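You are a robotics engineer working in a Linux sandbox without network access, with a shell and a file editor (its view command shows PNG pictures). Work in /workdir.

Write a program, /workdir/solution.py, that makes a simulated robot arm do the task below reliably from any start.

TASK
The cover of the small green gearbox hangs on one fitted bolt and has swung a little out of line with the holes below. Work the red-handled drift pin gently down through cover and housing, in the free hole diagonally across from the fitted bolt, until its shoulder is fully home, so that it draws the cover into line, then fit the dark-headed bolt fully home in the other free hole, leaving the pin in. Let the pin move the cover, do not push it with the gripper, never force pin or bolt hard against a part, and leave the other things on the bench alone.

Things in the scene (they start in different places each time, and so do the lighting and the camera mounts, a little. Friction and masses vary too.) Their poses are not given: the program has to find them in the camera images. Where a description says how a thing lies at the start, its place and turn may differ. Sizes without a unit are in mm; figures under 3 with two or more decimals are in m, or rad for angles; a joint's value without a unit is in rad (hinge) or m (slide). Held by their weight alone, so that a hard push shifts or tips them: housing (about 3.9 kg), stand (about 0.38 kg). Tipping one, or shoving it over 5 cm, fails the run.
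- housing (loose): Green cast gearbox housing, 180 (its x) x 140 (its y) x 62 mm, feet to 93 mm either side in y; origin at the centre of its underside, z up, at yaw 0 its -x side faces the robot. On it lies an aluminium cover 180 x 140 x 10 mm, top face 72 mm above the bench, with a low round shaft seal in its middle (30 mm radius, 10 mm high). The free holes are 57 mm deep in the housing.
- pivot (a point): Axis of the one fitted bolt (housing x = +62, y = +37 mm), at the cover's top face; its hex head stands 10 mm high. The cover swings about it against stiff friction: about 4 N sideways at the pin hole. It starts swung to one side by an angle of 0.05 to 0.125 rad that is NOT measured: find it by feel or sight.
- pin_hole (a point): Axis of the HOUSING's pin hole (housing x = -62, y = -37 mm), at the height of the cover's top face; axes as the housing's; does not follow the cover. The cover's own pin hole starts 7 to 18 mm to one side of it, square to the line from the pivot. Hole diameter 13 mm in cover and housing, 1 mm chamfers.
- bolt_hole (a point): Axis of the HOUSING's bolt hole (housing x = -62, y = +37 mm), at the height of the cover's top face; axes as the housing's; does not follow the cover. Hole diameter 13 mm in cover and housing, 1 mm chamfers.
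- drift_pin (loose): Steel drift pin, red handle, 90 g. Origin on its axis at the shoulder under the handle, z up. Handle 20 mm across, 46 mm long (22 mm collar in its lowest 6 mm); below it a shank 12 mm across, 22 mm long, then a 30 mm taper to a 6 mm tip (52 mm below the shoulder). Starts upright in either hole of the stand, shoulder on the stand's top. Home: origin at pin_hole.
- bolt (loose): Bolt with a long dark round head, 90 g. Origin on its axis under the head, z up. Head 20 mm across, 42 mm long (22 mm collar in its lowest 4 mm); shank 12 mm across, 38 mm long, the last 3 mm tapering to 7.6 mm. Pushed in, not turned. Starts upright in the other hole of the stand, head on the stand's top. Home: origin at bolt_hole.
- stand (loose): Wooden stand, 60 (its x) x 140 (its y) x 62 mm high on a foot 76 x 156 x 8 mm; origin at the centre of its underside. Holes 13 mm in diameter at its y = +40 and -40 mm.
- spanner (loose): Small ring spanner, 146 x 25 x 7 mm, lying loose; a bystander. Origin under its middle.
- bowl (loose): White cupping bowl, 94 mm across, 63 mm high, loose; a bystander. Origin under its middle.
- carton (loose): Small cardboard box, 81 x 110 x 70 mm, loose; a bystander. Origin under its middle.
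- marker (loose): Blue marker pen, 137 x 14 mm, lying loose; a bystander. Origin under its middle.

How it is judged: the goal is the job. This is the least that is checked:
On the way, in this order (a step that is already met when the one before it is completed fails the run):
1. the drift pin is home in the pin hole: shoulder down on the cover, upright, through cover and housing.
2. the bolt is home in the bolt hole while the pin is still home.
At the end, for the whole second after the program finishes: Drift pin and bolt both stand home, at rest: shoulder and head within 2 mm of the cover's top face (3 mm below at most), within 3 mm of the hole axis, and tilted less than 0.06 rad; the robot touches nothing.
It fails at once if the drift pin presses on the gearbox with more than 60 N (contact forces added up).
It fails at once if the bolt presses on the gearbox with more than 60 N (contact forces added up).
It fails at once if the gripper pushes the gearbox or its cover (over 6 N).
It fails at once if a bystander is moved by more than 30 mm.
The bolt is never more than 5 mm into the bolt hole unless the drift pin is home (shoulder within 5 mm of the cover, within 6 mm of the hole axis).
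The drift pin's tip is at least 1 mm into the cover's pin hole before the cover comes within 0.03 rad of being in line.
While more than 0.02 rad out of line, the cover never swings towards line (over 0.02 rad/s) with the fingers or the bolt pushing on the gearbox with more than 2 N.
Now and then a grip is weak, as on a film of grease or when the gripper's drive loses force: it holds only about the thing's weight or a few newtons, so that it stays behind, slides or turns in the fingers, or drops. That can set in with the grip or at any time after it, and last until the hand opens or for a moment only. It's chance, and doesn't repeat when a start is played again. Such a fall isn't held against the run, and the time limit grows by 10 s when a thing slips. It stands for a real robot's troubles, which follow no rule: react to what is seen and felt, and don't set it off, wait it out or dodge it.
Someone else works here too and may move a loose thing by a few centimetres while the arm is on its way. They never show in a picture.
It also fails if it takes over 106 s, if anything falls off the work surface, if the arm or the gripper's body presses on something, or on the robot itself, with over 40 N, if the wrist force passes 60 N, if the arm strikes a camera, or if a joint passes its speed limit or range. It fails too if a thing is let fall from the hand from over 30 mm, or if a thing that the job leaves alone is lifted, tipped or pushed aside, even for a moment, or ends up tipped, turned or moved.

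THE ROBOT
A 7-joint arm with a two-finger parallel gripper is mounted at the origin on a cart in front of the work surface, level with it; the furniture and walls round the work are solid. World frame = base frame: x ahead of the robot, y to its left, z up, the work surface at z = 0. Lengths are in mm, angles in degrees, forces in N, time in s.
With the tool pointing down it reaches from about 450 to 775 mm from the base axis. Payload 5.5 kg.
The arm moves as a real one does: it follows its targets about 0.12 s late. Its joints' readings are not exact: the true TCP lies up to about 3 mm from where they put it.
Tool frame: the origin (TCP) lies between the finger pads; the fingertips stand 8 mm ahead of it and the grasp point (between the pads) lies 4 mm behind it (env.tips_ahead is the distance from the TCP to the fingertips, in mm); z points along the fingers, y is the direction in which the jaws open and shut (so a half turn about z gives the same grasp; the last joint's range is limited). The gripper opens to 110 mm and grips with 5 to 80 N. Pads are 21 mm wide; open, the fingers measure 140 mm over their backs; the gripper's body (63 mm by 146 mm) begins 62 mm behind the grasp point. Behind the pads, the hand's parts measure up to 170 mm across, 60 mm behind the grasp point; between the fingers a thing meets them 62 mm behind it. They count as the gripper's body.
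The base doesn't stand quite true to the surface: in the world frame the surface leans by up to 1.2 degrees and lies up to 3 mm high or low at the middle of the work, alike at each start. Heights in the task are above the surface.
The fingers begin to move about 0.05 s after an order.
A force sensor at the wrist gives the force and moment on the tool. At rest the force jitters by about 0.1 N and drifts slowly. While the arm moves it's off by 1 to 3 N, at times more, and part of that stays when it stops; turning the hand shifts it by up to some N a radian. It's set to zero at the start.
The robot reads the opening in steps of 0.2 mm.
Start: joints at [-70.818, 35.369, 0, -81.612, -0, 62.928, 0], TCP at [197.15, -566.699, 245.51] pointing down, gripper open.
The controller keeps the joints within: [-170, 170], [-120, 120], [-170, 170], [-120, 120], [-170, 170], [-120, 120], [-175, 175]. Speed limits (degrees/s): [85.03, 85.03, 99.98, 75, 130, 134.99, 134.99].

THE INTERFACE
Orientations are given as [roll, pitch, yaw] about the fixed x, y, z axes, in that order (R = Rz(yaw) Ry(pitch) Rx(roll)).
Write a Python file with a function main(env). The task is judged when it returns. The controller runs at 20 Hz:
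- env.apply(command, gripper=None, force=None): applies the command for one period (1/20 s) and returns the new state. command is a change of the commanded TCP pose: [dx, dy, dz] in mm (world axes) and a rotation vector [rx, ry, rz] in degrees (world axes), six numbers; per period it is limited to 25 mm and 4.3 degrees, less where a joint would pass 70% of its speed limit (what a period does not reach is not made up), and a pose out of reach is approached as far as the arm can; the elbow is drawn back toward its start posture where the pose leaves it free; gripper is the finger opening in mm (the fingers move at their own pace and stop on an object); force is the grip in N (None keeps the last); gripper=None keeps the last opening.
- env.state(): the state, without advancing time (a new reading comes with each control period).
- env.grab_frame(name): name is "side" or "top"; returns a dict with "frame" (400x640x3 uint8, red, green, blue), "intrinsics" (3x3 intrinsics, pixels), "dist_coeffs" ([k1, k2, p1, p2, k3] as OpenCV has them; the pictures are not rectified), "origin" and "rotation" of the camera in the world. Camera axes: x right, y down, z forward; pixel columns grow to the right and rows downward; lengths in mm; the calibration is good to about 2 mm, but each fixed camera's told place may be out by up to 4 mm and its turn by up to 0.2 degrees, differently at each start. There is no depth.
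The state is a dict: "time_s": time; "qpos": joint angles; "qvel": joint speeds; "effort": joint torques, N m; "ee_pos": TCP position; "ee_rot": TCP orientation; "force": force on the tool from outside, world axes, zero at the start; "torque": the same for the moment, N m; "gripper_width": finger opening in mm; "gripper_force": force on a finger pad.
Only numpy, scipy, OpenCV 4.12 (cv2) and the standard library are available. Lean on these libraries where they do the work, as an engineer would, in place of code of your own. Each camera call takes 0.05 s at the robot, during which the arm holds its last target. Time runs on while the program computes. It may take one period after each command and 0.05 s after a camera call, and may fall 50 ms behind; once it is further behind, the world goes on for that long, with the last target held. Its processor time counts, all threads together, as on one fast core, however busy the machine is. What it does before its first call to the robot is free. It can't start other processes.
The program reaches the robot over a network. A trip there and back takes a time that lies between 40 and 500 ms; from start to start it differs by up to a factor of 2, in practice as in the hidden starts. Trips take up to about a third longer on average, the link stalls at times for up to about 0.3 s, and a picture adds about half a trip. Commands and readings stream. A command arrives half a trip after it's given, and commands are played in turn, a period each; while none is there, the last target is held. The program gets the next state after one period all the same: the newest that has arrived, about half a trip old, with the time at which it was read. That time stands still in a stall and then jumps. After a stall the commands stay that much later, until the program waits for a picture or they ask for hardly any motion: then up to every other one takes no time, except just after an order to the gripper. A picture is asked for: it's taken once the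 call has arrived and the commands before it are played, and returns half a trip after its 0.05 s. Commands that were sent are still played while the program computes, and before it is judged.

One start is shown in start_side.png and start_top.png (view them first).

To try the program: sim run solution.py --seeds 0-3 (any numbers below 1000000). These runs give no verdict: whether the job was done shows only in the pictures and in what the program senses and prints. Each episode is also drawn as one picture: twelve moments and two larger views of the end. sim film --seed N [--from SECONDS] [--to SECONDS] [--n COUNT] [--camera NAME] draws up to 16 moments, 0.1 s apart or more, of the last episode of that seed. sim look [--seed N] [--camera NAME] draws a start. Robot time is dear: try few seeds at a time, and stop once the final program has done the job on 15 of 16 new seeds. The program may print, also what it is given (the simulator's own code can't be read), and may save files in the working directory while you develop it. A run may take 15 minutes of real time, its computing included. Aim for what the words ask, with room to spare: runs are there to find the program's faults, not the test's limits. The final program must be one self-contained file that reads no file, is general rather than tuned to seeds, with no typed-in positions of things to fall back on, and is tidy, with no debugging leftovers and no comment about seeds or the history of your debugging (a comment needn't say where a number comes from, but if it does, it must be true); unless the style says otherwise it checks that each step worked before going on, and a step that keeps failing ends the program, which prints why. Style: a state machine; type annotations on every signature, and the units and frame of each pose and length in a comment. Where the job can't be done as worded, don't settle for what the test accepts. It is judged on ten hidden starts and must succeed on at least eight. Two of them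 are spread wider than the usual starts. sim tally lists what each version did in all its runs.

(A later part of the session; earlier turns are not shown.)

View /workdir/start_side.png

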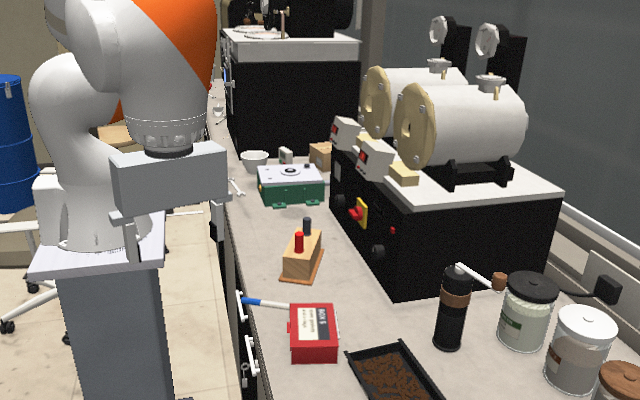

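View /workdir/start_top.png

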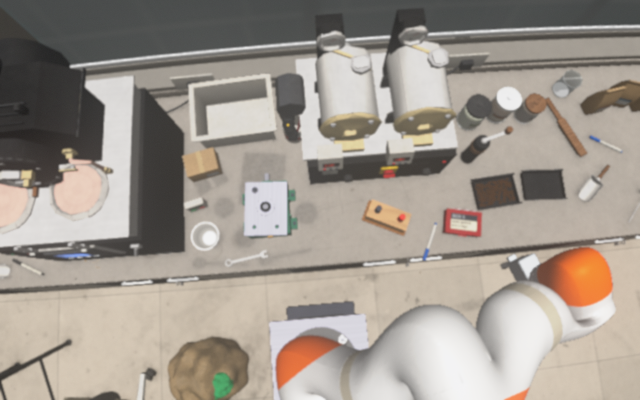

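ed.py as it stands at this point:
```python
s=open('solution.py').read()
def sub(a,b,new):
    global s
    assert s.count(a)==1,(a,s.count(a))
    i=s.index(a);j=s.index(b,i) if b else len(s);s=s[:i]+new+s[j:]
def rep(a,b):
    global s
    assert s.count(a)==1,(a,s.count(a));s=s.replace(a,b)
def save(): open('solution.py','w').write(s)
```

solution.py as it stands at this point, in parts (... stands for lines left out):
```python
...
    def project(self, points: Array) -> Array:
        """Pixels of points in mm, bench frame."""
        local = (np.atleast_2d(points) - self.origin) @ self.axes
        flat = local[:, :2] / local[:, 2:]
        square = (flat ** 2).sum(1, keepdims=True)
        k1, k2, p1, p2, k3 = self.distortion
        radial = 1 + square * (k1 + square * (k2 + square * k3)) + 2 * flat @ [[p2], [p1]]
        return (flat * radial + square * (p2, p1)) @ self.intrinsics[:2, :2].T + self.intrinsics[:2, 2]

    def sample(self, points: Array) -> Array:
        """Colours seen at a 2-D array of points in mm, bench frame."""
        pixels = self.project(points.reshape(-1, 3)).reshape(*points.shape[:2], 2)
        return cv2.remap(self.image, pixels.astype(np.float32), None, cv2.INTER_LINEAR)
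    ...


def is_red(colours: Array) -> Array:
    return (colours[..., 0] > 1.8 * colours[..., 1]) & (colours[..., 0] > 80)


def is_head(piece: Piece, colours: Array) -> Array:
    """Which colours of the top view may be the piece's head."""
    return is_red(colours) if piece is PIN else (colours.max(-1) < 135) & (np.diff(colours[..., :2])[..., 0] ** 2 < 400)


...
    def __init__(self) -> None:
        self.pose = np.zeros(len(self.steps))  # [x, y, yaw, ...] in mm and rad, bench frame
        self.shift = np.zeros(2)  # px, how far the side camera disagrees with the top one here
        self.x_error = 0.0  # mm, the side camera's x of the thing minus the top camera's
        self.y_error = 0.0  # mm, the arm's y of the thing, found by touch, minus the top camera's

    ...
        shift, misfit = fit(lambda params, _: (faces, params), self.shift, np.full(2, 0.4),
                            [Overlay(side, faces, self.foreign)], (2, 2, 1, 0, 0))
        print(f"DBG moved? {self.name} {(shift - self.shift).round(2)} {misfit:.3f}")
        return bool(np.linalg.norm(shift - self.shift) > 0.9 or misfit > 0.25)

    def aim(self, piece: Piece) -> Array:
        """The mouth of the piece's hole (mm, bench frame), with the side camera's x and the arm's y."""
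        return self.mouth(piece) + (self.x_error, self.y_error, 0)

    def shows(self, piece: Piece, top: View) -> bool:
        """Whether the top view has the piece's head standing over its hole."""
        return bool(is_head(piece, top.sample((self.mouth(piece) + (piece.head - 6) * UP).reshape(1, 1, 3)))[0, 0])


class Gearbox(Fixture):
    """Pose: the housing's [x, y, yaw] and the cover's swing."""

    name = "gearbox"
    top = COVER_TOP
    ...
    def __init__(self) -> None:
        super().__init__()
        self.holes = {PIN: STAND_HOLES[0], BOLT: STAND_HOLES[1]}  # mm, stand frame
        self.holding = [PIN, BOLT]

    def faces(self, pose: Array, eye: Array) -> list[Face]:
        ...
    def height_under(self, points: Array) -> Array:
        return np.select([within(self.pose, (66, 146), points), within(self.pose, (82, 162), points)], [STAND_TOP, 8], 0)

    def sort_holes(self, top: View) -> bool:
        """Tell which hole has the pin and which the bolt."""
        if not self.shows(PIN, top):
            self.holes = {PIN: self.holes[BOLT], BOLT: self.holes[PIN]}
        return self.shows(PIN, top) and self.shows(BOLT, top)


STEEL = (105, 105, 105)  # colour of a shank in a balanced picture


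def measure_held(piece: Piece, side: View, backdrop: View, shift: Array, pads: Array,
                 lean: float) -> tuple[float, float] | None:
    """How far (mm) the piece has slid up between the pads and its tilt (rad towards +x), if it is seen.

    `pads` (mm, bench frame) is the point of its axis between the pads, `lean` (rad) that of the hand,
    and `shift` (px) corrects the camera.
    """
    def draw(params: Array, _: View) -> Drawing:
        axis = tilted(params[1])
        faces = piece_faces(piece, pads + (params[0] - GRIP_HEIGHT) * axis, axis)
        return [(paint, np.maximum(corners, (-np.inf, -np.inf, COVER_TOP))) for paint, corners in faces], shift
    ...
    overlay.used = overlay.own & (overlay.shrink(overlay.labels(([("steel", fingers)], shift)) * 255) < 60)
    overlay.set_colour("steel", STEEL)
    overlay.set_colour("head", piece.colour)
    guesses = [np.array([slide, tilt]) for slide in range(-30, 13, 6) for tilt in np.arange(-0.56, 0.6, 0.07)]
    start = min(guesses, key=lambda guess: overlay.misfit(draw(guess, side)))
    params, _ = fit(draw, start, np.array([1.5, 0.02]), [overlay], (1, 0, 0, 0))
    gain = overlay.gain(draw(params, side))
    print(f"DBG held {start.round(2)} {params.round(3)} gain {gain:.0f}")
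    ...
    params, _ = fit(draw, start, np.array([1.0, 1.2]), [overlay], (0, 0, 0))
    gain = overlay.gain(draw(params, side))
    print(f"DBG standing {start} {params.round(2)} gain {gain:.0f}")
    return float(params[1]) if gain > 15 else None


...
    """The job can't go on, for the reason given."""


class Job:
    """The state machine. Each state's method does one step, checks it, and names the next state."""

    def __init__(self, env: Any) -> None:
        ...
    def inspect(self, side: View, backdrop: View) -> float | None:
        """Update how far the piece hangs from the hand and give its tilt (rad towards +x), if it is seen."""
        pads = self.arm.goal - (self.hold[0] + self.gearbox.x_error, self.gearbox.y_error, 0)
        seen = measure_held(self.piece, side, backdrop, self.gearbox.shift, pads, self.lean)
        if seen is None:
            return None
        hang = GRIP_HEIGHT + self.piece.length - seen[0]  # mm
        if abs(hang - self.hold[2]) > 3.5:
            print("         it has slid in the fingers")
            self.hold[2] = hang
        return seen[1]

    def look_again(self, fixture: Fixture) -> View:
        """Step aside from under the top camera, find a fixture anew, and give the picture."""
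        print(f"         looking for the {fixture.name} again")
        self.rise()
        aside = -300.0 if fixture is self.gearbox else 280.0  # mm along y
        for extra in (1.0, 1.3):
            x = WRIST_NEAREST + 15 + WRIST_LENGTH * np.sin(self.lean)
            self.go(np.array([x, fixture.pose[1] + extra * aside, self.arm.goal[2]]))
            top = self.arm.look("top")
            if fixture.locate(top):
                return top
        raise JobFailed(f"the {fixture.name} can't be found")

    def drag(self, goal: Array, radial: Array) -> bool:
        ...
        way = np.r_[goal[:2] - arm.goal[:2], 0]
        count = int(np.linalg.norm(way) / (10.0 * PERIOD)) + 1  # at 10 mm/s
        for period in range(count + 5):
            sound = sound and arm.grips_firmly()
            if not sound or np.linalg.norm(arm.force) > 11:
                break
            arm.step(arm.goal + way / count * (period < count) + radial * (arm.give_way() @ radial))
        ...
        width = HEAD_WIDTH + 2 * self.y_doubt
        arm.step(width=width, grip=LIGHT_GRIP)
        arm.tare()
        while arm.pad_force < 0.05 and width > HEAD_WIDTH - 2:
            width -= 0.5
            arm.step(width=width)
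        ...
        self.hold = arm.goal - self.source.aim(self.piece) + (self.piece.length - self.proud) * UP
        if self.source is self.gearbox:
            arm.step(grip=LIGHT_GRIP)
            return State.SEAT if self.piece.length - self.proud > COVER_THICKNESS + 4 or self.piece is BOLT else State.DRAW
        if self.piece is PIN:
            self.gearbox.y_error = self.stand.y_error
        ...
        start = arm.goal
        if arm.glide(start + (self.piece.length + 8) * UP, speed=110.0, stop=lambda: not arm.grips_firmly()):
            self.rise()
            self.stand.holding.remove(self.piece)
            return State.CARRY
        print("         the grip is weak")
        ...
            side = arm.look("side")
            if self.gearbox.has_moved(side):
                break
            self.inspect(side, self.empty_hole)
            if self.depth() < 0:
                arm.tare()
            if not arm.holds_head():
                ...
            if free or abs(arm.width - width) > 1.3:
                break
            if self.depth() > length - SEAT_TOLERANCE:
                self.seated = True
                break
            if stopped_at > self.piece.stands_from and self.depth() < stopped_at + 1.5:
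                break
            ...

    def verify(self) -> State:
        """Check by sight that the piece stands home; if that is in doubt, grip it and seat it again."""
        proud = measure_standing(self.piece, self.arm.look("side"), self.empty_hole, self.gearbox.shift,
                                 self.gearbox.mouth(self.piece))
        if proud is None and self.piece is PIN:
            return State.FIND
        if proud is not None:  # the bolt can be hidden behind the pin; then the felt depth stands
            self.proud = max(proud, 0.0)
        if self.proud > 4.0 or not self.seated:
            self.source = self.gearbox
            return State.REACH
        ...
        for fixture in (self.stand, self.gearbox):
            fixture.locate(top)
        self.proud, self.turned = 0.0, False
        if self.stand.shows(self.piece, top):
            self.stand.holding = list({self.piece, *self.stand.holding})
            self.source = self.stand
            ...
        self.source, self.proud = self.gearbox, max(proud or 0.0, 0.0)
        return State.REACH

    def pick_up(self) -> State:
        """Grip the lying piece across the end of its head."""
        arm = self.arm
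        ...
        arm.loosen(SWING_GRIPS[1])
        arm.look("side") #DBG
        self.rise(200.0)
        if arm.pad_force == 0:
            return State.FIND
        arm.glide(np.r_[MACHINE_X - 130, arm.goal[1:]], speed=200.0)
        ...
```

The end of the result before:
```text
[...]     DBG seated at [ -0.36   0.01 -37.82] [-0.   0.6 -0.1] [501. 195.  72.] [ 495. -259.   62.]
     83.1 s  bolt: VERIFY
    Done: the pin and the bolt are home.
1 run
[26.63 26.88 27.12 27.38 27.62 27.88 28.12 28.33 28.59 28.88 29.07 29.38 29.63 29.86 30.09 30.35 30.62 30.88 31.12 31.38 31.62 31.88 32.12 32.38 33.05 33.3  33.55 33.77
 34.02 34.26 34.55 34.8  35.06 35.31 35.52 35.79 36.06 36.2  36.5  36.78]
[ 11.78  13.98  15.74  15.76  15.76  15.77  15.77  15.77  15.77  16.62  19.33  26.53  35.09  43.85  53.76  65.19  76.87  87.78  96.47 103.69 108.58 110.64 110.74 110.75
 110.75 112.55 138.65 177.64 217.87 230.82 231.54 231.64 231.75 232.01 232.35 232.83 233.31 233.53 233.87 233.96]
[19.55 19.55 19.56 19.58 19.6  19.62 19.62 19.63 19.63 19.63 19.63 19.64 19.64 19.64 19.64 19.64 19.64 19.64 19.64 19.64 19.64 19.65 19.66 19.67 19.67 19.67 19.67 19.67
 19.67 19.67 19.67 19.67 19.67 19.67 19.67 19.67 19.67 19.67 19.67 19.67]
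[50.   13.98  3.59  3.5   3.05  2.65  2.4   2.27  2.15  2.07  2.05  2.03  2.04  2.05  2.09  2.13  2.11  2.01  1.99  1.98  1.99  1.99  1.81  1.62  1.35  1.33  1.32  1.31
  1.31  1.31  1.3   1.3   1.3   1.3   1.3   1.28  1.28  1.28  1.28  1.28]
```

```bash
cd /workdir; python3 - <<'E'
from ed import *
sub("        flat = local[:, :2]","\n    def sample",'''        return cv2.projectPoints(local, np.zeros(3), np.zeros(3), self.intrinsics, self.distortion)[0].reshape(-1, 2)
''')
rep('''                 lean: float) -> tuple[float, float] | None:''','''                 lean: float, slid: float) -> tuple[float, float] | None:''')
rep('''    and `shift` (px) corrects the camera.
    """
    def draw(params: Array, _: View) -> Drawing:
        axis''','''    `slid` (mm) is the slide known so far, and `shift` (px) corrects the camera.
    """
    def draw(params: Array, _: View) -> Drawing:
        """For [mm of slide, rad of tilt]."""
        axis''')
sub("    guesses = [np.array([slide, tilt])","    params, _ = fit(draw, start, np.array([1.5",'''    slides = np.arange(12, GRIP_HEIGHT - piece.head - 7, -6)  # mm: any lower and it is out of the pads
    guesses = [np.array([slide, tilt]) for slide in slides for tilt in np.linspace(-0.56, 0.56, 17)]
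    start = min(guesses, key=lambda guess: overlay.misfit(draw(guess, side)) + np.abs(guess - (slid, 0)) @ (0.3, 10))
''')
rep('''        seen = measure_held(self.piece, side, backdrop, self.gearbox.shift, pads, self.lean)
        if seen is None:
            return None
        hang = GRIP_HEIGHT + self.piece.length - seen[0]  # mm
        if abs(hang - self.hold[2]) > 3.5:
            print("         it has slid in the fingers")
            self.hold[2] = hang
        return seen[1]
''','''        slid = GRIP_HEIGHT + self.piece.length - self.hold[2]  # mm
        seen = measure_held(self.piece, side, backdrop, self.gearbox.shift, pads, self.lean, slid)
        if seen is None:
            return None
        slide, tilt = seen
        if abs(slide - slid) > 3.5:
            note(f"it has slid {slid - slide:.0f} mm down in the fingers")
            self.hold[2] += slid - slide
        return tilt
''')
rep('''            self.inspect(side, self.empty_hole)
''','''            if self.piece is PIN:  # the dark bolt doesn't stand out from the clutter down here
                self.inspect(side, self.empty_hole)
''')
rep('''            sound = sound and arm.grips_firmly()
''','''            sound = sound and (arm.grips_firmly() or period >= count)
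''')
# presence tests
sub("    def shows(","\n\nclass Gearbox",'''    def head_colour(self, piece: Piece, top: View, proud: float = 0.0) -> Array:
        """Colour in the top view where the piece's head is if it stands `proud` mm above its hole."""
        return top.sample((self.mouth(piece) + (proud + piece.head - 6) * UP).reshape(1, 1, 3))[0, 0]
''')
sub("    def sort_holes(","\n\nSTEEL",'''    def sort_holes(self, top: View) -> bool:
        """Tell which hole has the pin and which the bolt; False unless just one head is red."""
        red = {piece: bool(is_red(self.head_colour(piece, top))) for piece in (PIN, BOLT)}
        if red[BOLT]:
            self.holes = {PIN: self.holes[BOLT], BOLT: self.holes[PIN]}
        return red[PIN] != red[BOLT]
''')
rep("    return is_red(colours) if piece is PIN else (colours.max(-1) < 135) & (np.diff(colours[..., :2])[..., 0] ** 2 < 400)","    if piece is PIN:\n        return is_red(colours)\n    return (colours.max(-1) < 135) & (np.abs(colours[..., 0] - colours[..., 1]) < 20)")
rep("(colours[..., 0] > 1.8 * colours[..., 1])","(colours[..., 0] > 1.7 * colours[..., 1])")
sub("        if self.stand.shows(self.piece, top):","    def pick_up(",'''        if is_head(self.piece, self.stand.head_colour(self.piece, top)):
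            self.stand.holding.add(self.piece)
            self.source = self.stand
            return State.REACH
        if self.empty_hole:
            self.proud = self.seen_proud(side) or 0.0
            if is_head(self.piece, self.gearbox.head_colour(self.piece, top, self.proud)):
                self.source = self.gearbox
                return State.REACH
        shift = (self.stand.shift + self.gearbox.shift) / 2  # px
        lane = (max(self.stand.pose[1] - 90, PARK[1] + 40), self.gearbox.pose[1] + 80)  # mm of y, clear of bystanders
        lying = find_lying(self.piece, top, side, self.first_top, shift, lane, self.height_under)
        if lying is None:
            raise JobFailed(f"the {self.piece.name} is lost")
        self.lying = lying
        return State.PICK_UP

''')
rep("self.holding = [PIN, BOLT]","self.holding = {PIN, BOLT}");rep("self.stand.holding.remove(","self.stand.holding.discard(")
rep('''        proud = measure_standing(self.piece, self.arm.look("side"), self.empty_hole, self.gearbox.shift,
                                 self.gearbox.mouth(self.piece))
''','''        proud = self.seen_proud(self.arm.look("side"))
''')
rep("            self.proud = max(proud, 0.0)\n        if self.proud > 4.0","            note(f\"its shoulder is seen {proud:.1f} mm above the cover\")\n            self.proud = proud\n        if self.proud > 4.0")
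rep("return float(params[1]) if gain > 15 else None","return max(float(params[1]), 0.0) if gain > 15 else None")
rep('''    def look_again(self, fixture: Fixture) -> View:
        """Step aside from under the top camera, find a fixture anew, and give the picture."""
        print(f"         looking for the {fixture.name} again")
''','''    def seen_proud(self, side: View) -> float | None:
        """How many mm the piece's shoulder stands above its hole in the gearbox, if it is seen there."""
        return measure_standing(self.piece, side, self.empty_hole, self.gearbox.shift, self.gearbox.mouth(self.piece))

    def look_again(self, fixture: Fixture) -> None:
        """Step aside from under the top camera and find a fixture anew."""
        before = fixture.pose[:2]  # mm, bench frame
''')
rep('''            top = self.arm.look("top")
            if fixture.locate(top):
                return top
''','''            if fixture.locate(self.arm.look("top")):
                moved = np.linalg.norm(fixture.pose[:2] - before)  # mm
                note(f"the {fixture.name} has moved {moved:.0f} mm")
                if moved < 2:
                    fixture.leniency *= 1.4
                return
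''')
rep("np.linalg.norm(shift - self.shift) > 0.9 or misfit > 0.25","np.linalg.norm(shift - self.shift) > 0.9 * self.leniency or misfit > 0.25 * self.leniency")
rep("        self.x_error = 0.0 ","        self.leniency = 1.0  # grows with each false alarm that the thing has moved\n        self.x_error = 0.0 ")
rep('''class Job:
''','''def note(text: str) -> None:
    print(f"         {text}")


class Job:
''')
rep('''                self.seated = True
''','''                note(f"its shoulder is felt to land with the tip {self.depth():.1f} of {length:.0f} mm down")
                self.seated = True
''')
rep("arm.pad_force == 0","arm.pad_force < 0.05")
rep('''            return State.SEAT if self.piece.length - self.proud > COVER_THICKNESS + 4 or self.piece is BOLT else State.DRAW''','''            on_housing = self.piece is PIN and self.depth() < COVER_THICKNESS + 4
            return State.DRAW if on_housing else State.SEAT''')
import ed,re
ed.s=re.sub(r'print\("         (.*)"\)',r'note("\1")',ed.s)
ed.s=ed.s.replace('def note(text: str) -> None:\n    print(f"','def note(text: str) -> None:\n    print(f"')
ed.s=''.join(l for l in ed.s.splitlines(True) if 'DBG' not in l)
save()
E
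cat solution.py; cat > off4.py <<'E'
import pickle,glob
from solution import *
seen=set();F=[(d['top'],d['side']) for d in(pickle.load(open(f,'rb'))['f'][0] for f in glob.glob('data/*'))]
for f in glob.glob('runs/*'):
    fr=pickle.load(open(f,'rb'))['frames'];F.append((fr[0][2],fr[1][2]))
for a,b in F:
    k=tuple(a['origin'].round(1))
    if k in seen: continue
    seen.add(k);top,side=View('top',a,None),View('side',b,None);g,s=Gearbox(),Stand()
    print(g.locate(top,side),s.locate(top,side),s.sort_holes(top),g.pose.round(2).tolist(),s.pose.round(2).tolist(),s.head_colour(PIN,top).round(),s.head_colour(BOLT,top).round(),round(s.spot(top)[0],2))
E
OMP_NUM_THREADS=1 python3 off4.py
```

```text
"""Draw a gearbox cover into line with a drift pin, then fit a bolt.

The gearbox and the stand are found by drawing their models over the camera pictures. Each piece
(pin, then bolt) is gripped by its head, measured in the hand with the side camera, and fed into
its hole under force control with a light grip, which slides before anything is pressed hard.

Units are mm, rad, N and s unless a comment says otherwise. Poses are in the bench frame: the
world frame, leant and raised so that the bench is its plane z = 0.
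"""
from __future__ import annotations

from collections import Counter
from copy import copy
from dataclasses import dataclass
from enum import Enum, auto
from typing import Any, Callable

import cv2
import numpy as np
from scipy.spatial.transform import Rotation

Array = np.ndarray
Face = tuple[str, Array]  # name of a paint, and corners (mm, bench frame) of a convex patch
Drawing = tuple[list[Face], Array]  # faces from back to front, and a shift of the whole in px

# ------------------------------------------------------------------------------------ geometry

BENCH_TURN = Rotation.from_rotvec([0.35, 0.7, 0.0], degrees=True)  # bench to world, by touch and sight
BENCH_ORIGIN = np.array([0.0, 0.0, 7.9])  # mm, world frame

COVER_TOP = 72.0  # mm above the bench
HOUSING_TOP = 62.0  # mm above the bench
STAND_TOP = 62.0  # mm above the bench
PIVOT = np.array([62.0, 37.0])  # mm, housing frame
PIN_HOLE = np.array([-62.0, -37.0])  # mm, housing frame
BOLT_HOLE = np.array([-62.0, 37.0])  # mm, housing frame
STAND_HOLES = np.array([[0.0, 40.0], [0.0, -40.0]])  # mm, stand frame
HEAD_WIDTH = 20.0  # mm, across the pin's handle and the bolt's head
UP = np.array([0.0, 0.0, 1.0])
RING = np.c_[np.cos(np.arange(12) * np.pi / 6), np.sin(np.arange(12) * np.pi / 6)]  # unit circle


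@dataclass(frozen=True)
class Piece:
    """The pin or the bolt. Its origin is on its axis at the shoulder."""

    name: str
    colour: tuple[int, int, int]  # of the head, in a balanced picture
    head: float  # mm above the shoulder
    collar: float  # mm above the shoulder
    shank: float  # mm below the shoulder, where the taper begins
    length: float  # mm below the shoulder, the tip
    tip_radius: float  # mm
    stands_from: float  # mm, depth of the tip from which a hole keeps it upright


PIN = Piece("drift pin", (115, 32, 32), 46.0, 6.0, 22.0, 52.0, 3.0, 24.0)
BOLT = Piece("bolt", (52, 54, 58), 42.0, 4.0, 35.0, 38.0, 3.8, 9.0)


def turn(angle: float) -> Array:
    """2-D rotation matrix for an angle in rad."""
    return np.array([[np.cos(angle), -np.sin(angle)], [np.sin(angle), np.cos(angle)]])


def place(pose: Array, points: Array) -> Array:
    """Points (mm, own frame) of a thing at `pose` [x mm, y mm, yaw rad], in the bench frame."""
    moved = np.array(points, float)
    moved[..., :2] = moved[..., :2] @ turn(pose[2]).T + pose[:2]
    return moved


def cover_pose(gearbox: Array) -> Array:
    """Cover [x, y, yaw] of a gearbox [x, y, yaw, swing] (mm and rad, bench frame)."""
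    yaw = gearbox[2] + gearbox[3]
    return np.r_[place(gearbox, PIVOT) - turn(yaw) @ PIVOT, yaw]


def tilted(angle: float) -> Array:
    """Unit vector (bench frame) `angle` rad from upright towards +x."""
    return np.array([np.sin(angle), 0.0, np.cos(angle)])


def within(pose: Array, size: tuple[float, float], points: Array) -> Array:
    """Which points (mm, bench frame) lie over a rectangle of `size` mm centred in the frame `pose`."""
    return (np.abs((points[..., :2] - pose[:2]) @ turn(pose[2])) < np.divide(size, 2)).all(-1)


def rectangle(pose: Array, size: tuple[float, float], centre: tuple[float, float] = (0.0, 0.0)) -> Array:
    """Outline (mm, bench frame) of a rectangle with size and centre in mm in the frame `pose`."""
    return place(pose, np.array([[-1, -1], [1, -1], [1, 1], [-1, 1]]) * size / 2 + centre)


def block(paint: str, outline: Array, low: float, high: float, eye: Array) -> list[Face]:
    """Faces of an upright block seen from `eye`; outline, heights and eye in mm, bench frame."""
    bottom, top = np.c_[outline, np.full(4, low)], np.c_[outline, np.full(4, high)]
    faces = []
    for i, j in ((0, 1), (1, 2), (2, 3), (3, 0)):
        along, sight = outline[j] - outline[i], eye[:2] - outline[i]
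        if along[1] * sight[0] > along[0] * sight[1]:
            faces.append((f"{paint} {i}", np.array([bottom[i], bottom[j], top[j], top[i]])))
    return faces + [(f"{paint} top", top)]


def drum(paint: str, centre: Array, radius: float, low: float, high: float) -> list[Face]:
    """Faces of an upright cylinder; centre, radius and heights in mm, bench frame."""
    bottom, top = (np.c_[centre + radius * RING, np.full(len(RING), z)] for z in (low, high))
    return [(f"{paint} side", np.vstack([bottom, top])), (f"{paint} top", top)]


def piece_faces(piece: Piece, shoulder: Array, axis: Array) -> list[Face]:
    """Faces of a piece with its shoulder at a point (mm, bench frame) and its head along `axis`."""
    across = np.cross(axis, (0.0, 1.0, 0.0) if abs(axis[1]) < 0.7 else (1.0, 0.0, 0.0))
    across /= np.linalg.norm(across)
    circle = RING @ np.array([across, np.cross(axis, across)])

    def rings(*profile: tuple[float, float]) -> Array:
        """Circles given as (height above the shoulder, radius) in mm."""
        return np.vstack([shoulder + height * axis + radius * circle for height, radius in profile])

    return [("steel", rings((-piece.length, piece.tip_radius), (-piece.shank, 6), (0, 6))),
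            ("head", rings((0, 11), (piece.collar, 11))),
            ("head", rings((0, 10), (piece.head, 10)))]


# -------------------------------------------------------------------------------------- vision

PLAN_STEP = 3.0  # mm per cell of a plan
PLAN_X = np.arange(300.0, 830.0, PLAN_STEP)  # mm, bench frame: the arm's reach and a border
PLAN_Y = np.arange(-560.0, 560.0, PLAN_STEP)  # mm, bench frame
BENCH_GREY = 170.0  # pictures are balanced so that the bench has this grey
LENS_BLUR = {"top": 0.85, "side": 0.4}  # px
NO_SHIFT = np.zeros(2)  # px


class View:
    """One white-balanced picture and its camera."""

    def __init__(self, name: str, frame: dict[str, Any], gains: Array | None) -> None:
        self.name = name
        self.intrinsics = np.array(frame["intrinsics"], float)  # px
        self.distortion = np.array(frame["dist_coeffs"], float)
        self.origin = BENCH_TURN.inv().apply(frame["origin"] - BENCH_ORIGIN)  # mm, bench frame
        self.axes = (BENCH_TURN.inv() * Rotation.from_euler("xyz", frame["rotation"], degrees=True)).as_matrix()
        self.image = frame["frame"].astype(np.float32)  # red, green, blue
        self.gains = self.white_balance() if gains is None else gains
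        self.image *= self.gains

    def project(self, points: Array) -> Array:
        """Pixels of points in mm, bench frame."""
        local = (np.atleast_2d(points) - self.origin) @ self.axes
        return cv2.projectPoints(local, np.zeros(3), np.zeros(3), self.intrinsics, self.distortion)[0].reshape(-1, 2)

    def sample(self, points: Array) -> Array:
        """Colours seen at a 2-D array of points in mm, bench frame."""
        pixels = self.project(points.reshape(-1, 3)).reshape(*points.shape[:2], 2)
        return cv2.remap(self.image, pixels.astype(np.float32), None, cv2.INTER_LINEAR)

    def plan(self, height: float) -> Array:
        """The picture laid on a plane `height` mm above the bench; rows PLAN_X, columns PLAN_Y."""
        x, y = np.meshgrid(PLAN_X, PLAN_Y, indexing="ij")
        return self.sample(np.dstack([x, y, np.full_like(x, height)]))

    def without_small_things(self) -> View:
        """A copy from which things as thin as the pieces are wiped."""
        wiped = copy(self)
        wiped.image = cv2.medianBlur(np.clip(self.image, 0, 255).astype(np.uint8), 21).astype(np.float32)
        return wiped

    def white_balance(self) -> Array:
        """Gains that turn the bench grey."""
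        x, y = np.meshgrid(np.arange(400.0, 600.0, 10), np.arange(-400.0, 300.0, 10))  # mm, bench frame
        colours = self.sample(np.dstack([x, y, 0 * x])).reshape(-1, 3)
        lit = colours[colours.sum(1) > np.percentile(colours.sum(1), 30)]
        return (BENCH_GREY / np.median(lit, 0)).astype(np.float32)


def trust(error: Array) -> Array:
    """Cauchy weight of each pixel's colour error, so that clutter and occlusion count for little."""
    return 1 / (1 + (error ** 2).sum(-1) / 45.0 ** 2)


def grow(mask: Array, radius: int) -> Array:
    """A mask widened by `radius` px."""
    disc = cv2.getStructuringElement(cv2.MORPH_ELLIPSE, (2 * radius + 1, 2 * radius + 1))
    return cv2.dilate(mask.astype(np.uint8), disc) > 0


class Overlay:
    """Draws a model over a window of one view and compares the two."""

    FINE = 5  # drawn pixels per picture pixel
    RANGE = 1.5  # balanced colour levels per drawn level

    def __init__(self, view: View, faces: list[Face], foreign: Callable[[Array], Array] | None = None,
                 backdrop: View | None = None, border: int = 9) -> None:
        """`foreign` masks other things in a picture; `backdrop` shows the place without the thing."""
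        self.view = view
        pixels = view.project(np.vstack([corners for _, corners in faces])).astype(int)
        self.low = np.maximum(pixels.min(0) - border, 0)  # px
        high = np.minimum(pixels.max(0) + border + 1, view.image.shape[1::-1])  # px
        self.size = tuple(int(n) for n in high - self.low)  # px
        area = np.s_[self.low[1]:high[1], self.low[0]:high[0]]
        self.window = view.image[area]
        self.has_backdrop = backdrop is not None
        self.background = (backdrop or view).image[area]
        self.own = ~foreign(self.background) if foreign else np.ones(self.window.shape[:2], bool)
        self.used = self.own
        self.paints: dict[str, int] = {}
        self.colours = np.zeros((1, 256, 4), np.uint8)

    def number(self, paint: str) -> int:
        return self.paints.setdefault(paint, len(self.paints) + 1)

    def set_colour(self, paint: str, colour: Array | tuple[int, int, int]) -> None:
        self.colours[0, self.number(paint)] = np.r_[np.clip(np.divide(colour, self.RANGE), 0, 255), 255]

    def labels(self, drawing: Drawing) -> Array:
        """Fine picture of paint numbers."""
        faces, shift = drawing
        pixels = self.view.project(np.vstack([corners for _, corners in faces])) + shift - self.low
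        fixed = np.round(((pixels + 0.5) * self.FINE - 0.5) * 16).astype(np.int32)
        canvas = np.zeros((self.size[1] * self.FINE, self.size[0] * self.FINE), np.uint8)
        start = 0
        for paint, corners in faces:
            hull = cv2.convexHull(fixed[start:start + len(corners)])
            cv2.fillConvexPoly(canvas, hull, self.number(paint), shift=4)
            start += len(corners)
        return canvas

    def shrink(self, fine: Array) -> Array:
        """A fine picture as the camera would see it."""
        small = cv2.resize(fine, self.size, interpolation=cv2.INTER_AREA).astype(np.float32)
        return cv2.GaussianBlur(small, (0, 0), LENS_BLUR[self.view.name])

    def learn(self, drawing: Drawing, margin: int) -> None:
        """Estimate the paints and, without a backdrop, the background from `margin` px outside."""
        labels = self.labels(drawing)
        shares = np.dstack([self.shrink(cv2.compare(labels, n, cv2.CMP_EQ)) for n in self.paints.values()]) / 255
        inside = shares.sum(-1)
        if not self.has_backdrop:
            near = grow(inside > 0.5, margin)
            outside = (~near * (self.own + 1e-4)).astype(np.float32)
            self.background = (cv2.GaussianBlur(self.window * outside[..., None], (0, 0), 2)
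                               / (cv2.GaussianBlur(outside, (0, 0), 2)[..., None] + 1e-12))
            self.used = near & self.own
        design = shares[self.used]
        seen = (self.window - self.background * (1 - inside[..., None]))[self.used]
        weight = np.ones((len(seen), 1), np.float32)
        for _ in range(3):
            normal = design.T @ (weight * design) + 0.02 * np.eye(design.shape[1])
            colours = np.linalg.solve(normal, design.T @ (weight * seen) + 0.02 * 128)
            weight = trust(design @ colours - seen)[:, None]
        for paint, colour in zip(self.paints, colours):
            self.set_colour(paint, colour)

    def error(self, drawing: Drawing, soften: float = 0.0) -> Array:
        """Drawn minus seen colour of each pixel in use, blurred by `soften` px."""
        drawn = self.shrink(cv2.LUT(cv2.merge([self.labels(drawing)] * 4), self.colours))
        error = self.RANGE * drawn[..., :3] + self.background * (1 - drawn[..., 3:] / 255) - self.window
        error[~self.used] = 0
        return (cv2.GaussianBlur(error, (0, 0), soften) if soften else error)[self.used]

    def misfit(self, drawing: Drawing) -> float:
        """Roughly, the number of pixels that the drawing does not explain."""
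        return float((1 - trust(self.error(drawing))).sum())

    def gain(self, drawing: Drawing) -> float:
        """Roughly, how many more pixels the drawing explains than the bare background does."""
        return float((1 - trust(self.background - self.window))[self.used].sum()) - self.misfit(drawing)


def fit(draw: Callable[[Array, View], Drawing], start: Array, steps: Array, overlays: list[Overlay],
        rounds: tuple[float, ...] = (2, 2, 1.5, 1, 1, 0, 0, 0)) -> tuple[Array, float]:
    """Robust Gauss-Newton fit of a drawing's parameters; also gives the share of pixels left unexplained.

    `steps` are changes that move the drawing about half a pixel, `rounds` the blurs in px.
    """
    params = np.array(start, float)
    for soften in rounds:
        normal, gradient = 50 * np.eye(len(params)), np.zeros(len(params))
        for overlay in overlays:
            def error(change: Array) -> Array:
                return overlay.error(draw(params + change, overlay.view), soften)

            overlay.learn(draw(params, overlay.view), 3 if soften else 2)
            now = error(0 * steps)
            slopes = np.stack([(error(step) - error(-step)).ravel() / 2 for step in np.diag(steps)], 1)
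            weight = np.repeat(trust(now), 3)
            normal += slopes.T @ (slopes * weight[:, None])
            gradient += slopes.T @ (now.ravel() * weight)
        params -= steps * np.clip(1.4 * np.linalg.solve(normal, gradient), -4, 4)
    return params, max(o.misfit(draw(params, o.view)) / max(o.used.sum(), 1) for o in overlays)


def template_grid(half: int) -> Array:
    """Offsets (mm, bench axes) of the cells of a square template."""
    steps = np.arange(-half, half + 1) * PLAN_STEP
    return np.dstack(np.meshgrid(steps, steps, indexing="ij"))


def best_match(plan: Array, shape: Array) -> tuple[float, Array]:
    """Correlation and place (mm, bench frame) of the best match of a square mask in a plan."""
    ripple = 6 * (np.indices(plan.shape).sum(0) % 2)  # keeps blank areas from correlating
< truncated lines 305-983 >
...:
        """Centre the hand on the head by the first pad's touch, and close."""
        arm = self.arm
        width = HEAD_WIDTH + 2 * self.y_doubt
        arm.step(width=width, grip=LIGHT_GRIP)
        arm.tare()
        while arm.pad_force < 0.05 and width > HEAD_WIDTH - 2:
            width -= 0.5
            arm.step(width=width)
        arm.wait(lambda: arm.pad_force >= 0.05, 0.6)
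        off_centre = (arm.width - HEAD_WIDTH) / 2  # mm
        if off_centre > 0.7 and arm.pad_force >= 0.05:
            wrench = arm.feel(4)
            off_centre *= np.sign(wrench[1] + wrench[3] / 0.18)  # the pads are 0.18 m below the sensor
            arm.glide(arm.goal + (0, off_centre, 0), speed=15.0)
            self.source.y_error += off_centre
        arm.feel(2)
        arm.tighten()
        if not arm.holds_head():
            return State.FIND
        self.y_doubt = 3.5
        arm.feel(3)
        if not arm.grips_firmly():
            note("the grip is weak")
            arm.open()
            return State.GRASP
        self.hold = arm.goal - self.source.aim(self.piece) + (self.piece.length - self.proud) * UP
        if self.source is self.gearbox:
            arm.step(grip=LIGHT_GRIP)
            on_housing = self.piece is PIN and self.depth() < COVER_THICKNESS + 4
            return State.DRAW if on_housing else State.SEAT
        if self.piece is PIN:
            self.gearbox.y_error = self.stand.y_error
        return State.LIFT

    def lift(self) -> State:
        """Draw the piece straight up out of the stand; set it back if the grip fails."""
        arm = self.arm
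        start = arm.goal
        if arm.glide(start + (self.piece.length + 8) * UP, speed=110.0, stop=lambda: not arm.grips_firmly()):
            self.rise()
            self.stand.holding.discard(self.piece)
            return State.CARRY
        note("the grip is weak")
        arm.step(grip=LIGHT_GRIP)
        arm.wait(arm.arrived, 1.0)
        if arm.holds_head():
            arm.tare()
            arm.lower(start[2] + 2, 20.0, 5.0)
            if arm.holds_head() and arm.position[2] < start[2] + 28:
                arm.open()
                return State.REACH
        return State.FIND

    def carry(self) -> State:
        """Take the piece over the gearbox, measure how it sits in the hand, and bring its tip to the hole."""
        arm = self.arm
        arm.step(grip=FIRM_GRIP)
        show = np.r_[self.gearbox.aim(self.piece)[:2], SHOW_HEIGHT] + self.hold
        if not arm.glide(show, hand_turn(self.lean), 380.0, stop=lambda: not arm.holds_head()):
            return State.FIND
        self.go(show)
        self.empty_hole = arm.look("side")
        tilt = self.inspect(self.empty_hole, self.empty_scene)
        if not arm.holds_head():
            return State.FIND
        if tilt is None:
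            return State.CARRY
        if self.turned or abs(tilt) > 0.12:
            note("it has turned in the fingers")
            self.turned = abs(tilt) > 0.08
            self.lean += tilt
            self.go(arm.goal, hand_turn(self.lean))
            if self.turned:
                return State.CARRY
        else:
            self.hold[0] += 0.45 * self.hold[2] * tilt  # sight and the known grip are trusted about alike
        arm.step(grip=LIGHT_GRIP)
        self.go(self.gearbox.aim(self.piece) + self.hold + HOVER * UP, speed=150.0)
        return State.ENTER

    def enter(self) -> State:
        """Feel for the mouth of the cover's hole and put the tip in."""
        arm = self.arm
        for offset in SEARCH:
            self.go(np.r_[(self.gearbox.aim(self.piece) + self.hold)[:2] + offset, arm.goal[2]])
            side = arm.look("side")
            if self.gearbox.has_moved(side):
                break
            if self.piece is PIN:  # the dark bolt doesn't stand out from the clutter down here
                self.inspect(side, self.empty_hole)
            if self.depth() < 0:
                arm.tare()
            if not arm.holds_head():
                return State.FIND
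            entered = self.feed(DRAG_DEPTH, 5.0, 4.5)
            if entered or self.depth() > 3.5:
                if not entered and self.piece is PIN:  # it has slid, and its tip stands on the housing
                    self.hold[2] = arm.position[2] - HOUSING_TOP
                return State.DRAW if self.piece is PIN else State.SEAT
            arm.glide(arm.goal + (max(self.depth(), 0) + HOVER) * UP)
        self.look_again(self.gearbox)
        return State.CARRY

    def draw(self) -> State:
        """Bring the pin's tip, and the cover with it, over the housing's hole and put it in."""
        arm, pose = self.arm, self.gearbox.pose
        if self.hold[2] > GRIP_HEIGHT + PIN.length + 10:  # too little of the handle is between the pads
            return State.REGRIP
        hole = place(pose, PIN_HOLE)
        radial = np.r_[(hole - place(pose, PIVOT)) / np.linalg.norm(PIN_HOLE - PIVOT), 0]
        along = -np.sign(pose[3]) * np.cross(UP, radial)
        centre = self.gearbox.aim(PIN) + self.hold + np.r_[hole - self.gearbox.mouth(PIN)[:2], 0]
        for further, aside in ((0, 0), (4, 0), (-4, 0), (0, 3), (0, -3), (8, 0)):  # mm
            if not self.drag(centre + further * along + aside * radial, radial):
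                return State.REGRIP if arm.holds_head() else State.FIND
            entered = self.feed(COVER_THICKNESS + 4, 5.0, 6.0)
            if entered or self.depth() > COVER_THICKNESS + 3:
                return State.SEAT
        return State.WITHDRAW

    def regrip(self) -> State:
        """Stand the pin's tip on the housing and renew the grip there."""
        arm = self.arm
        arm.step(grip=LEAST_GRIP)
        arm.ease(0)
        arm.lower(HOUSING_TOP + GRIP_HEIGHT + PIN.length - 1, 10.0, 20.0)  # the pads slide back into place
        arm.feel(3)
        arm.ease(0.4)
        if not arm.tighten():
            for width in (HEAD_WIDTH + 4,) * 3 + (0,):  # too brief for the pin to topple
                arm.step(width=width, grip=LIGHT_GRIP)
            arm.feel(10)
        if not arm.holds_head():
            return State.FIND
        self.hold[2] = arm.goal[2] - HOUSING_TOP
        return State.DRAW

    def seat(self) -> State:
        """Work the piece down until its shoulder is felt to land."""
        arm, length = self.arm, self.piece.length
        width = arm.width
        self.seated = False
        stopped_at = 0.0  # mm of depth
        for _ in range(4):
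            free = (self.feed(COVER_THICKNESS + 3, 5.0, 12.0, settle=False)
                    and self.feed(length - SEAT_TOLERANCE, 11.0, 14.0, settle=False)
                    and self.feed(length + SEAT_TOLERANCE + 1, 2.2, 8.0))
            if free or abs(arm.width - width) > 1.3:
                break
            if self.depth() > length - SEAT_TOLERANCE:
                note(f"its shoulder is felt to land with the tip {self.depth():.1f} of {length:.0f} mm down")
                self.seated = True
                break
            if stopped_at > self.piece.stands_from and self.depth() < stopped_at + 1.5:
                break
            stopped_at = self.depth()
            arm.ease(1.2)
        if not arm.holds_head():
            return State.FIND
        slid = 10.0 * (abs(arm.width - width) > 1.3)  # mm, about from the pads to the collar
        self.proud = max(length - self.depth() + slid, 0)
        return State.RELEASE if length - self.proud > self.piece.stands_from else State.WITHDRAW

    def withdraw(self) -> State:
        """Take the piece out of the gearbox for a new try."""
        self.arm.ease(1)
        self.arm.glide(self.arm.goal + (self.depth() + HOVER) * UP, speed=30.0)
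        self.arm.tighten()
        self.look_again(self.gearbox)
        return State.CARRY

    def release(self) -> State:
        """Take the load off, open, and rise clear of the head."""
        arm = self.arm
        arm.ease(0.3)
        self.gearbox.pose[3] = 0.0
        if self.seated:
            self.gearbox.y_error = arm.goal[1] - self.gearbox.mouth(self.piece)[1]
        if not arm.open():
            return State.RELEASE
        self.go(np.r_[arm.goal[:2], CLEAR_HEIGHT + self.proud], speed=200.0)
        return State.VERIFY

    def verify(self) -> State:
        """Check by sight that the piece stands home; if that is in doubt, grip it and seat it again."""
        proud = self.seen_proud(self.arm.look("side"))
        if proud is None and self.piece is PIN:
            return State.FIND
        if proud is not None:  # the bolt can be hidden behind the pin; then the felt depth stands
            note(f"its shoulder is seen {proud:.1f} mm above the cover")
            self.proud = proud
        if self.proud > 4.0 or not self.seated:
            self.source = self.gearbox
            return State.REACH
        if self.piece is BOLT:
            return State.DONE
        self.piece, self.source, self.proud = BOLT, self.stand, 0.0
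        return State.REACH

    def find(self) -> State:
        """The hand has lost the piece: see whether it stands in a hole or lies somewhere."""
        arm = self.arm
        arm.open()
        self.rise()
        self.go(PARK, hand_turn(0), 380.0)
        top, side = arm.look("top"), arm.look("side")
        for fixture in (self.stand, self.gearbox):
            fixture.locate(top)
        self.proud, self.turned = 0.0, False
        if is_head(self.piece, self.stand.head_colour(self.piece, top)):
            self.stand.holding.add(self.piece)
            self.source = self.stand
            return State.REACH
        if self.empty_hole:
            self.proud = self.seen_proud(side) or 0.0
            if is_head(self.piece, self.gearbox.head_colour(self.piece, top, self.proud)):
                self.source = self.gearbox
                return State.REACH
        shift = (self.stand.shift + self.gearbox.shift) / 2  # px
        lane = (max(self.stand.pose[1] - 90, PARK[1] + 40), self.gearbox.pose[1] + 80)  # mm of y, clear of bystanders
        lying = find_lying(self.piece, top, side, self.first_top, shift, lane, self.height_under)
        if lying is None:
            raise JobFailed(f"the {self.piece.name} is lost")
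        self.lying = lying
        return State.PICK_UP

    def pick_up(self) -> State:
        """Grip the lying piece across the end of its head."""
        arm = self.arm
        middle, heading = self.lying
        yaw = (heading + np.pi / 2) % np.pi - np.pi / 2  # rad
        errors = np.mean([(thing.x_error / 2, thing.y_error) for thing in (self.stand, self.gearbox)], 0)
        grip = middle + np.r_[errors - (self.piece.head / 2 - END_GRIP) * turn(heading)[:, 0], 0]
        needed = grip[0] + 90 - MACHINE_X if grip[1] < 80 else 0  # mm: here the wrist is as low as the machine
        setback = min(max(needed, 0), reach_room(grip), 70)  # mm
        attitude = hand_turn(np.arcsin(setback / WRIST_LENGTH), yaw)
        surface = middle[2] - HEAD_WIDTH / 2 - 1  # mm above the bench
        grip[2] = surface + 2.5 - hand_outline(np.zeros(3), attitude)[:, 2].min()
        outline = hand_outline(grip, attitude)
        if (outline[:, 2] < self.height_under(outline) + 2).any():
            raise JobFailed(f"the {self.piece.name} lies where the hand can't get at it")
        arm.glide(np.array([MACHINE_X - 130, grip[1], CLEAR_HEIGHT]), hand_turn(0, yaw), 380.0)
        arm.glide(np.r_[grip[:2], CLEAR_HEIGHT], attitude)
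        self.go(grip + 14 * UP)
        arm.tare()
        if not arm.lower(grip[2], 9.0, 3.0):
            return State.FIND
        for _ in range(3):
            for width in np.arange(OPENING - 6, HEAD_WIDTH - 4, -1.5):
                arm.step(width=width, grip=LIGHT_GRIP)
            arm.tighten()
            arm.feel(3)
            if arm.grips_firmly():
                return State.UPRIGHT
            arm.open()
        return State.FIND

    def upright(self) -> State:
        """Lift the head in a grip so loose that the piece swings tip down, and take it over the gearbox."""
        arm = self.arm
        self.hold = np.array([0, 0, self.piece.head - END_GRIP + self.piece.length])
        arm.glide(arm.goal + 4 * UP)
        arm.loosen(SWING_GRIPS[0])
        arm.glide(arm.goal + self.hold, speed=45.0)
        arm.loosen(SWING_GRIPS[1])
        self.rise(200.0)
        if arm.pad_force < 0.05:
            return State.FIND
        arm.glide(np.r_[MACHINE_X - 130, arm.goal[1:]], speed=200.0)
        hole = self.gearbox.aim(self.piece)
        self.lean = min(choose_lean(hole, hole), 0.1)
        # Leaning towards the tip by the angle that it stops short of upright leaves the usual grip.
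        lean = self.lean + np.sign(np.cos(self.lying[1])) * SWING_LEFT
        x = hole[0] + WRIST_LENGTH * (np.sin(lean) - np.sin(self.lean))  # the wrist stays where it can reach
        self.go(np.array([x, hole[1], arm.goal[2]]), hand_turn(lean), 200.0)
        arm.tighten()
        self.turned = True
        return State.CARRY if arm.holds_head() else State.FIND


def main(env: Any) -> None:
    try:
        Job(env).run()
        print("Done: the pin and the bolt are home.")
    except JobFailed as reason:
        print(f"Stopped: {reason}.")
True True True [602.18, 170.24, 0.16, -0.07] [478.98, -110.08, -0.49] [236.  76.  73.] [ 79.  86. 102.] 0.89
True True True [520.52, 198.73, -0.25, -0.07] [477.0, -234.52, 0.15] [201.  42.  40.] [ 80.  89. 109.] 0.85
True True True [615.92, 105.03, 0.26, -0.1] [480.11, -113.57, 0.27] [223.  53.  53.] [ 88. 101. 124.] 0.9
True True True [530.97, 178.67, 0.16, -0.05] [537.45, -226.39, -0.02] [232.  61.  55.] [ 76.  83. 101.] 0.77
True True True [559.14, 196.7, 0.04, -0.11] [503.61, -257.85, -0.15] [204.  56.  57.] [ 84.  93. 108.] 0.87
True True True [596.8, 136.58, 0.08, -0.11] [490.07, -105.15, 0.55] [239.  92.  89.] [ 89.  93. 104.] 0.89
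True True True [602.54, 156.04, -0.01, -0.1] [462.75, -215.32, -0.41] [238.  78.  73.] [ 80.  88. 101.] 0.88
True True True [552.82, 110.93, 0.01, -0.07] [447.88, -245.52, 0.63] [240.  65.  60.] [ 83.  92. 102.] 0.88
True True True [512.06, 161.35, 0.11, -0.11] [466.39, -242.65, -0.53] [240.  72.  63.] [76. 81. 94.] 0.87
True True True [568.91, 207.9, 0.1, -0.09] [471.47, -94.37, 0.02] [205.  51.  51.] [ 89.  99. 113.] 0.88
True True True [612.58, 155.48, -0.15, -0.12] [500.77, -154.22, 0.47] [234.  80.  77.] [ 94. 100. 114.] 0.9
True True True [488.42, 97.5, -0.2, -0.09] [508.69, -271.69, -0.04] [237.  77.  74.] [78. 85. 98.] 0.85
True True True [550.17, 141.75, -0.28, -0.08] [480.09, -296.97, -0.37] [231.  97.  91.] [ 92.  98. 107.] 0.86
True True True [488.14, 94.73, -0.07, -0.07] [499.18, -307.55, -0.29] [197.  41.  39.] [ 87.  95. 112.] 0.84
True True True [535.45, 99.24, -0.22, -0.08] [397.77, -155.93, -0.28] [208.  74.  76.] [ 94. 104. 123.] 0.92
True True True [604.55, 106.97, 0.21, -0.07] [444.18, -285.48, 0.12] [208.  50.  50.] [76. 85. 99.] 0.87
```

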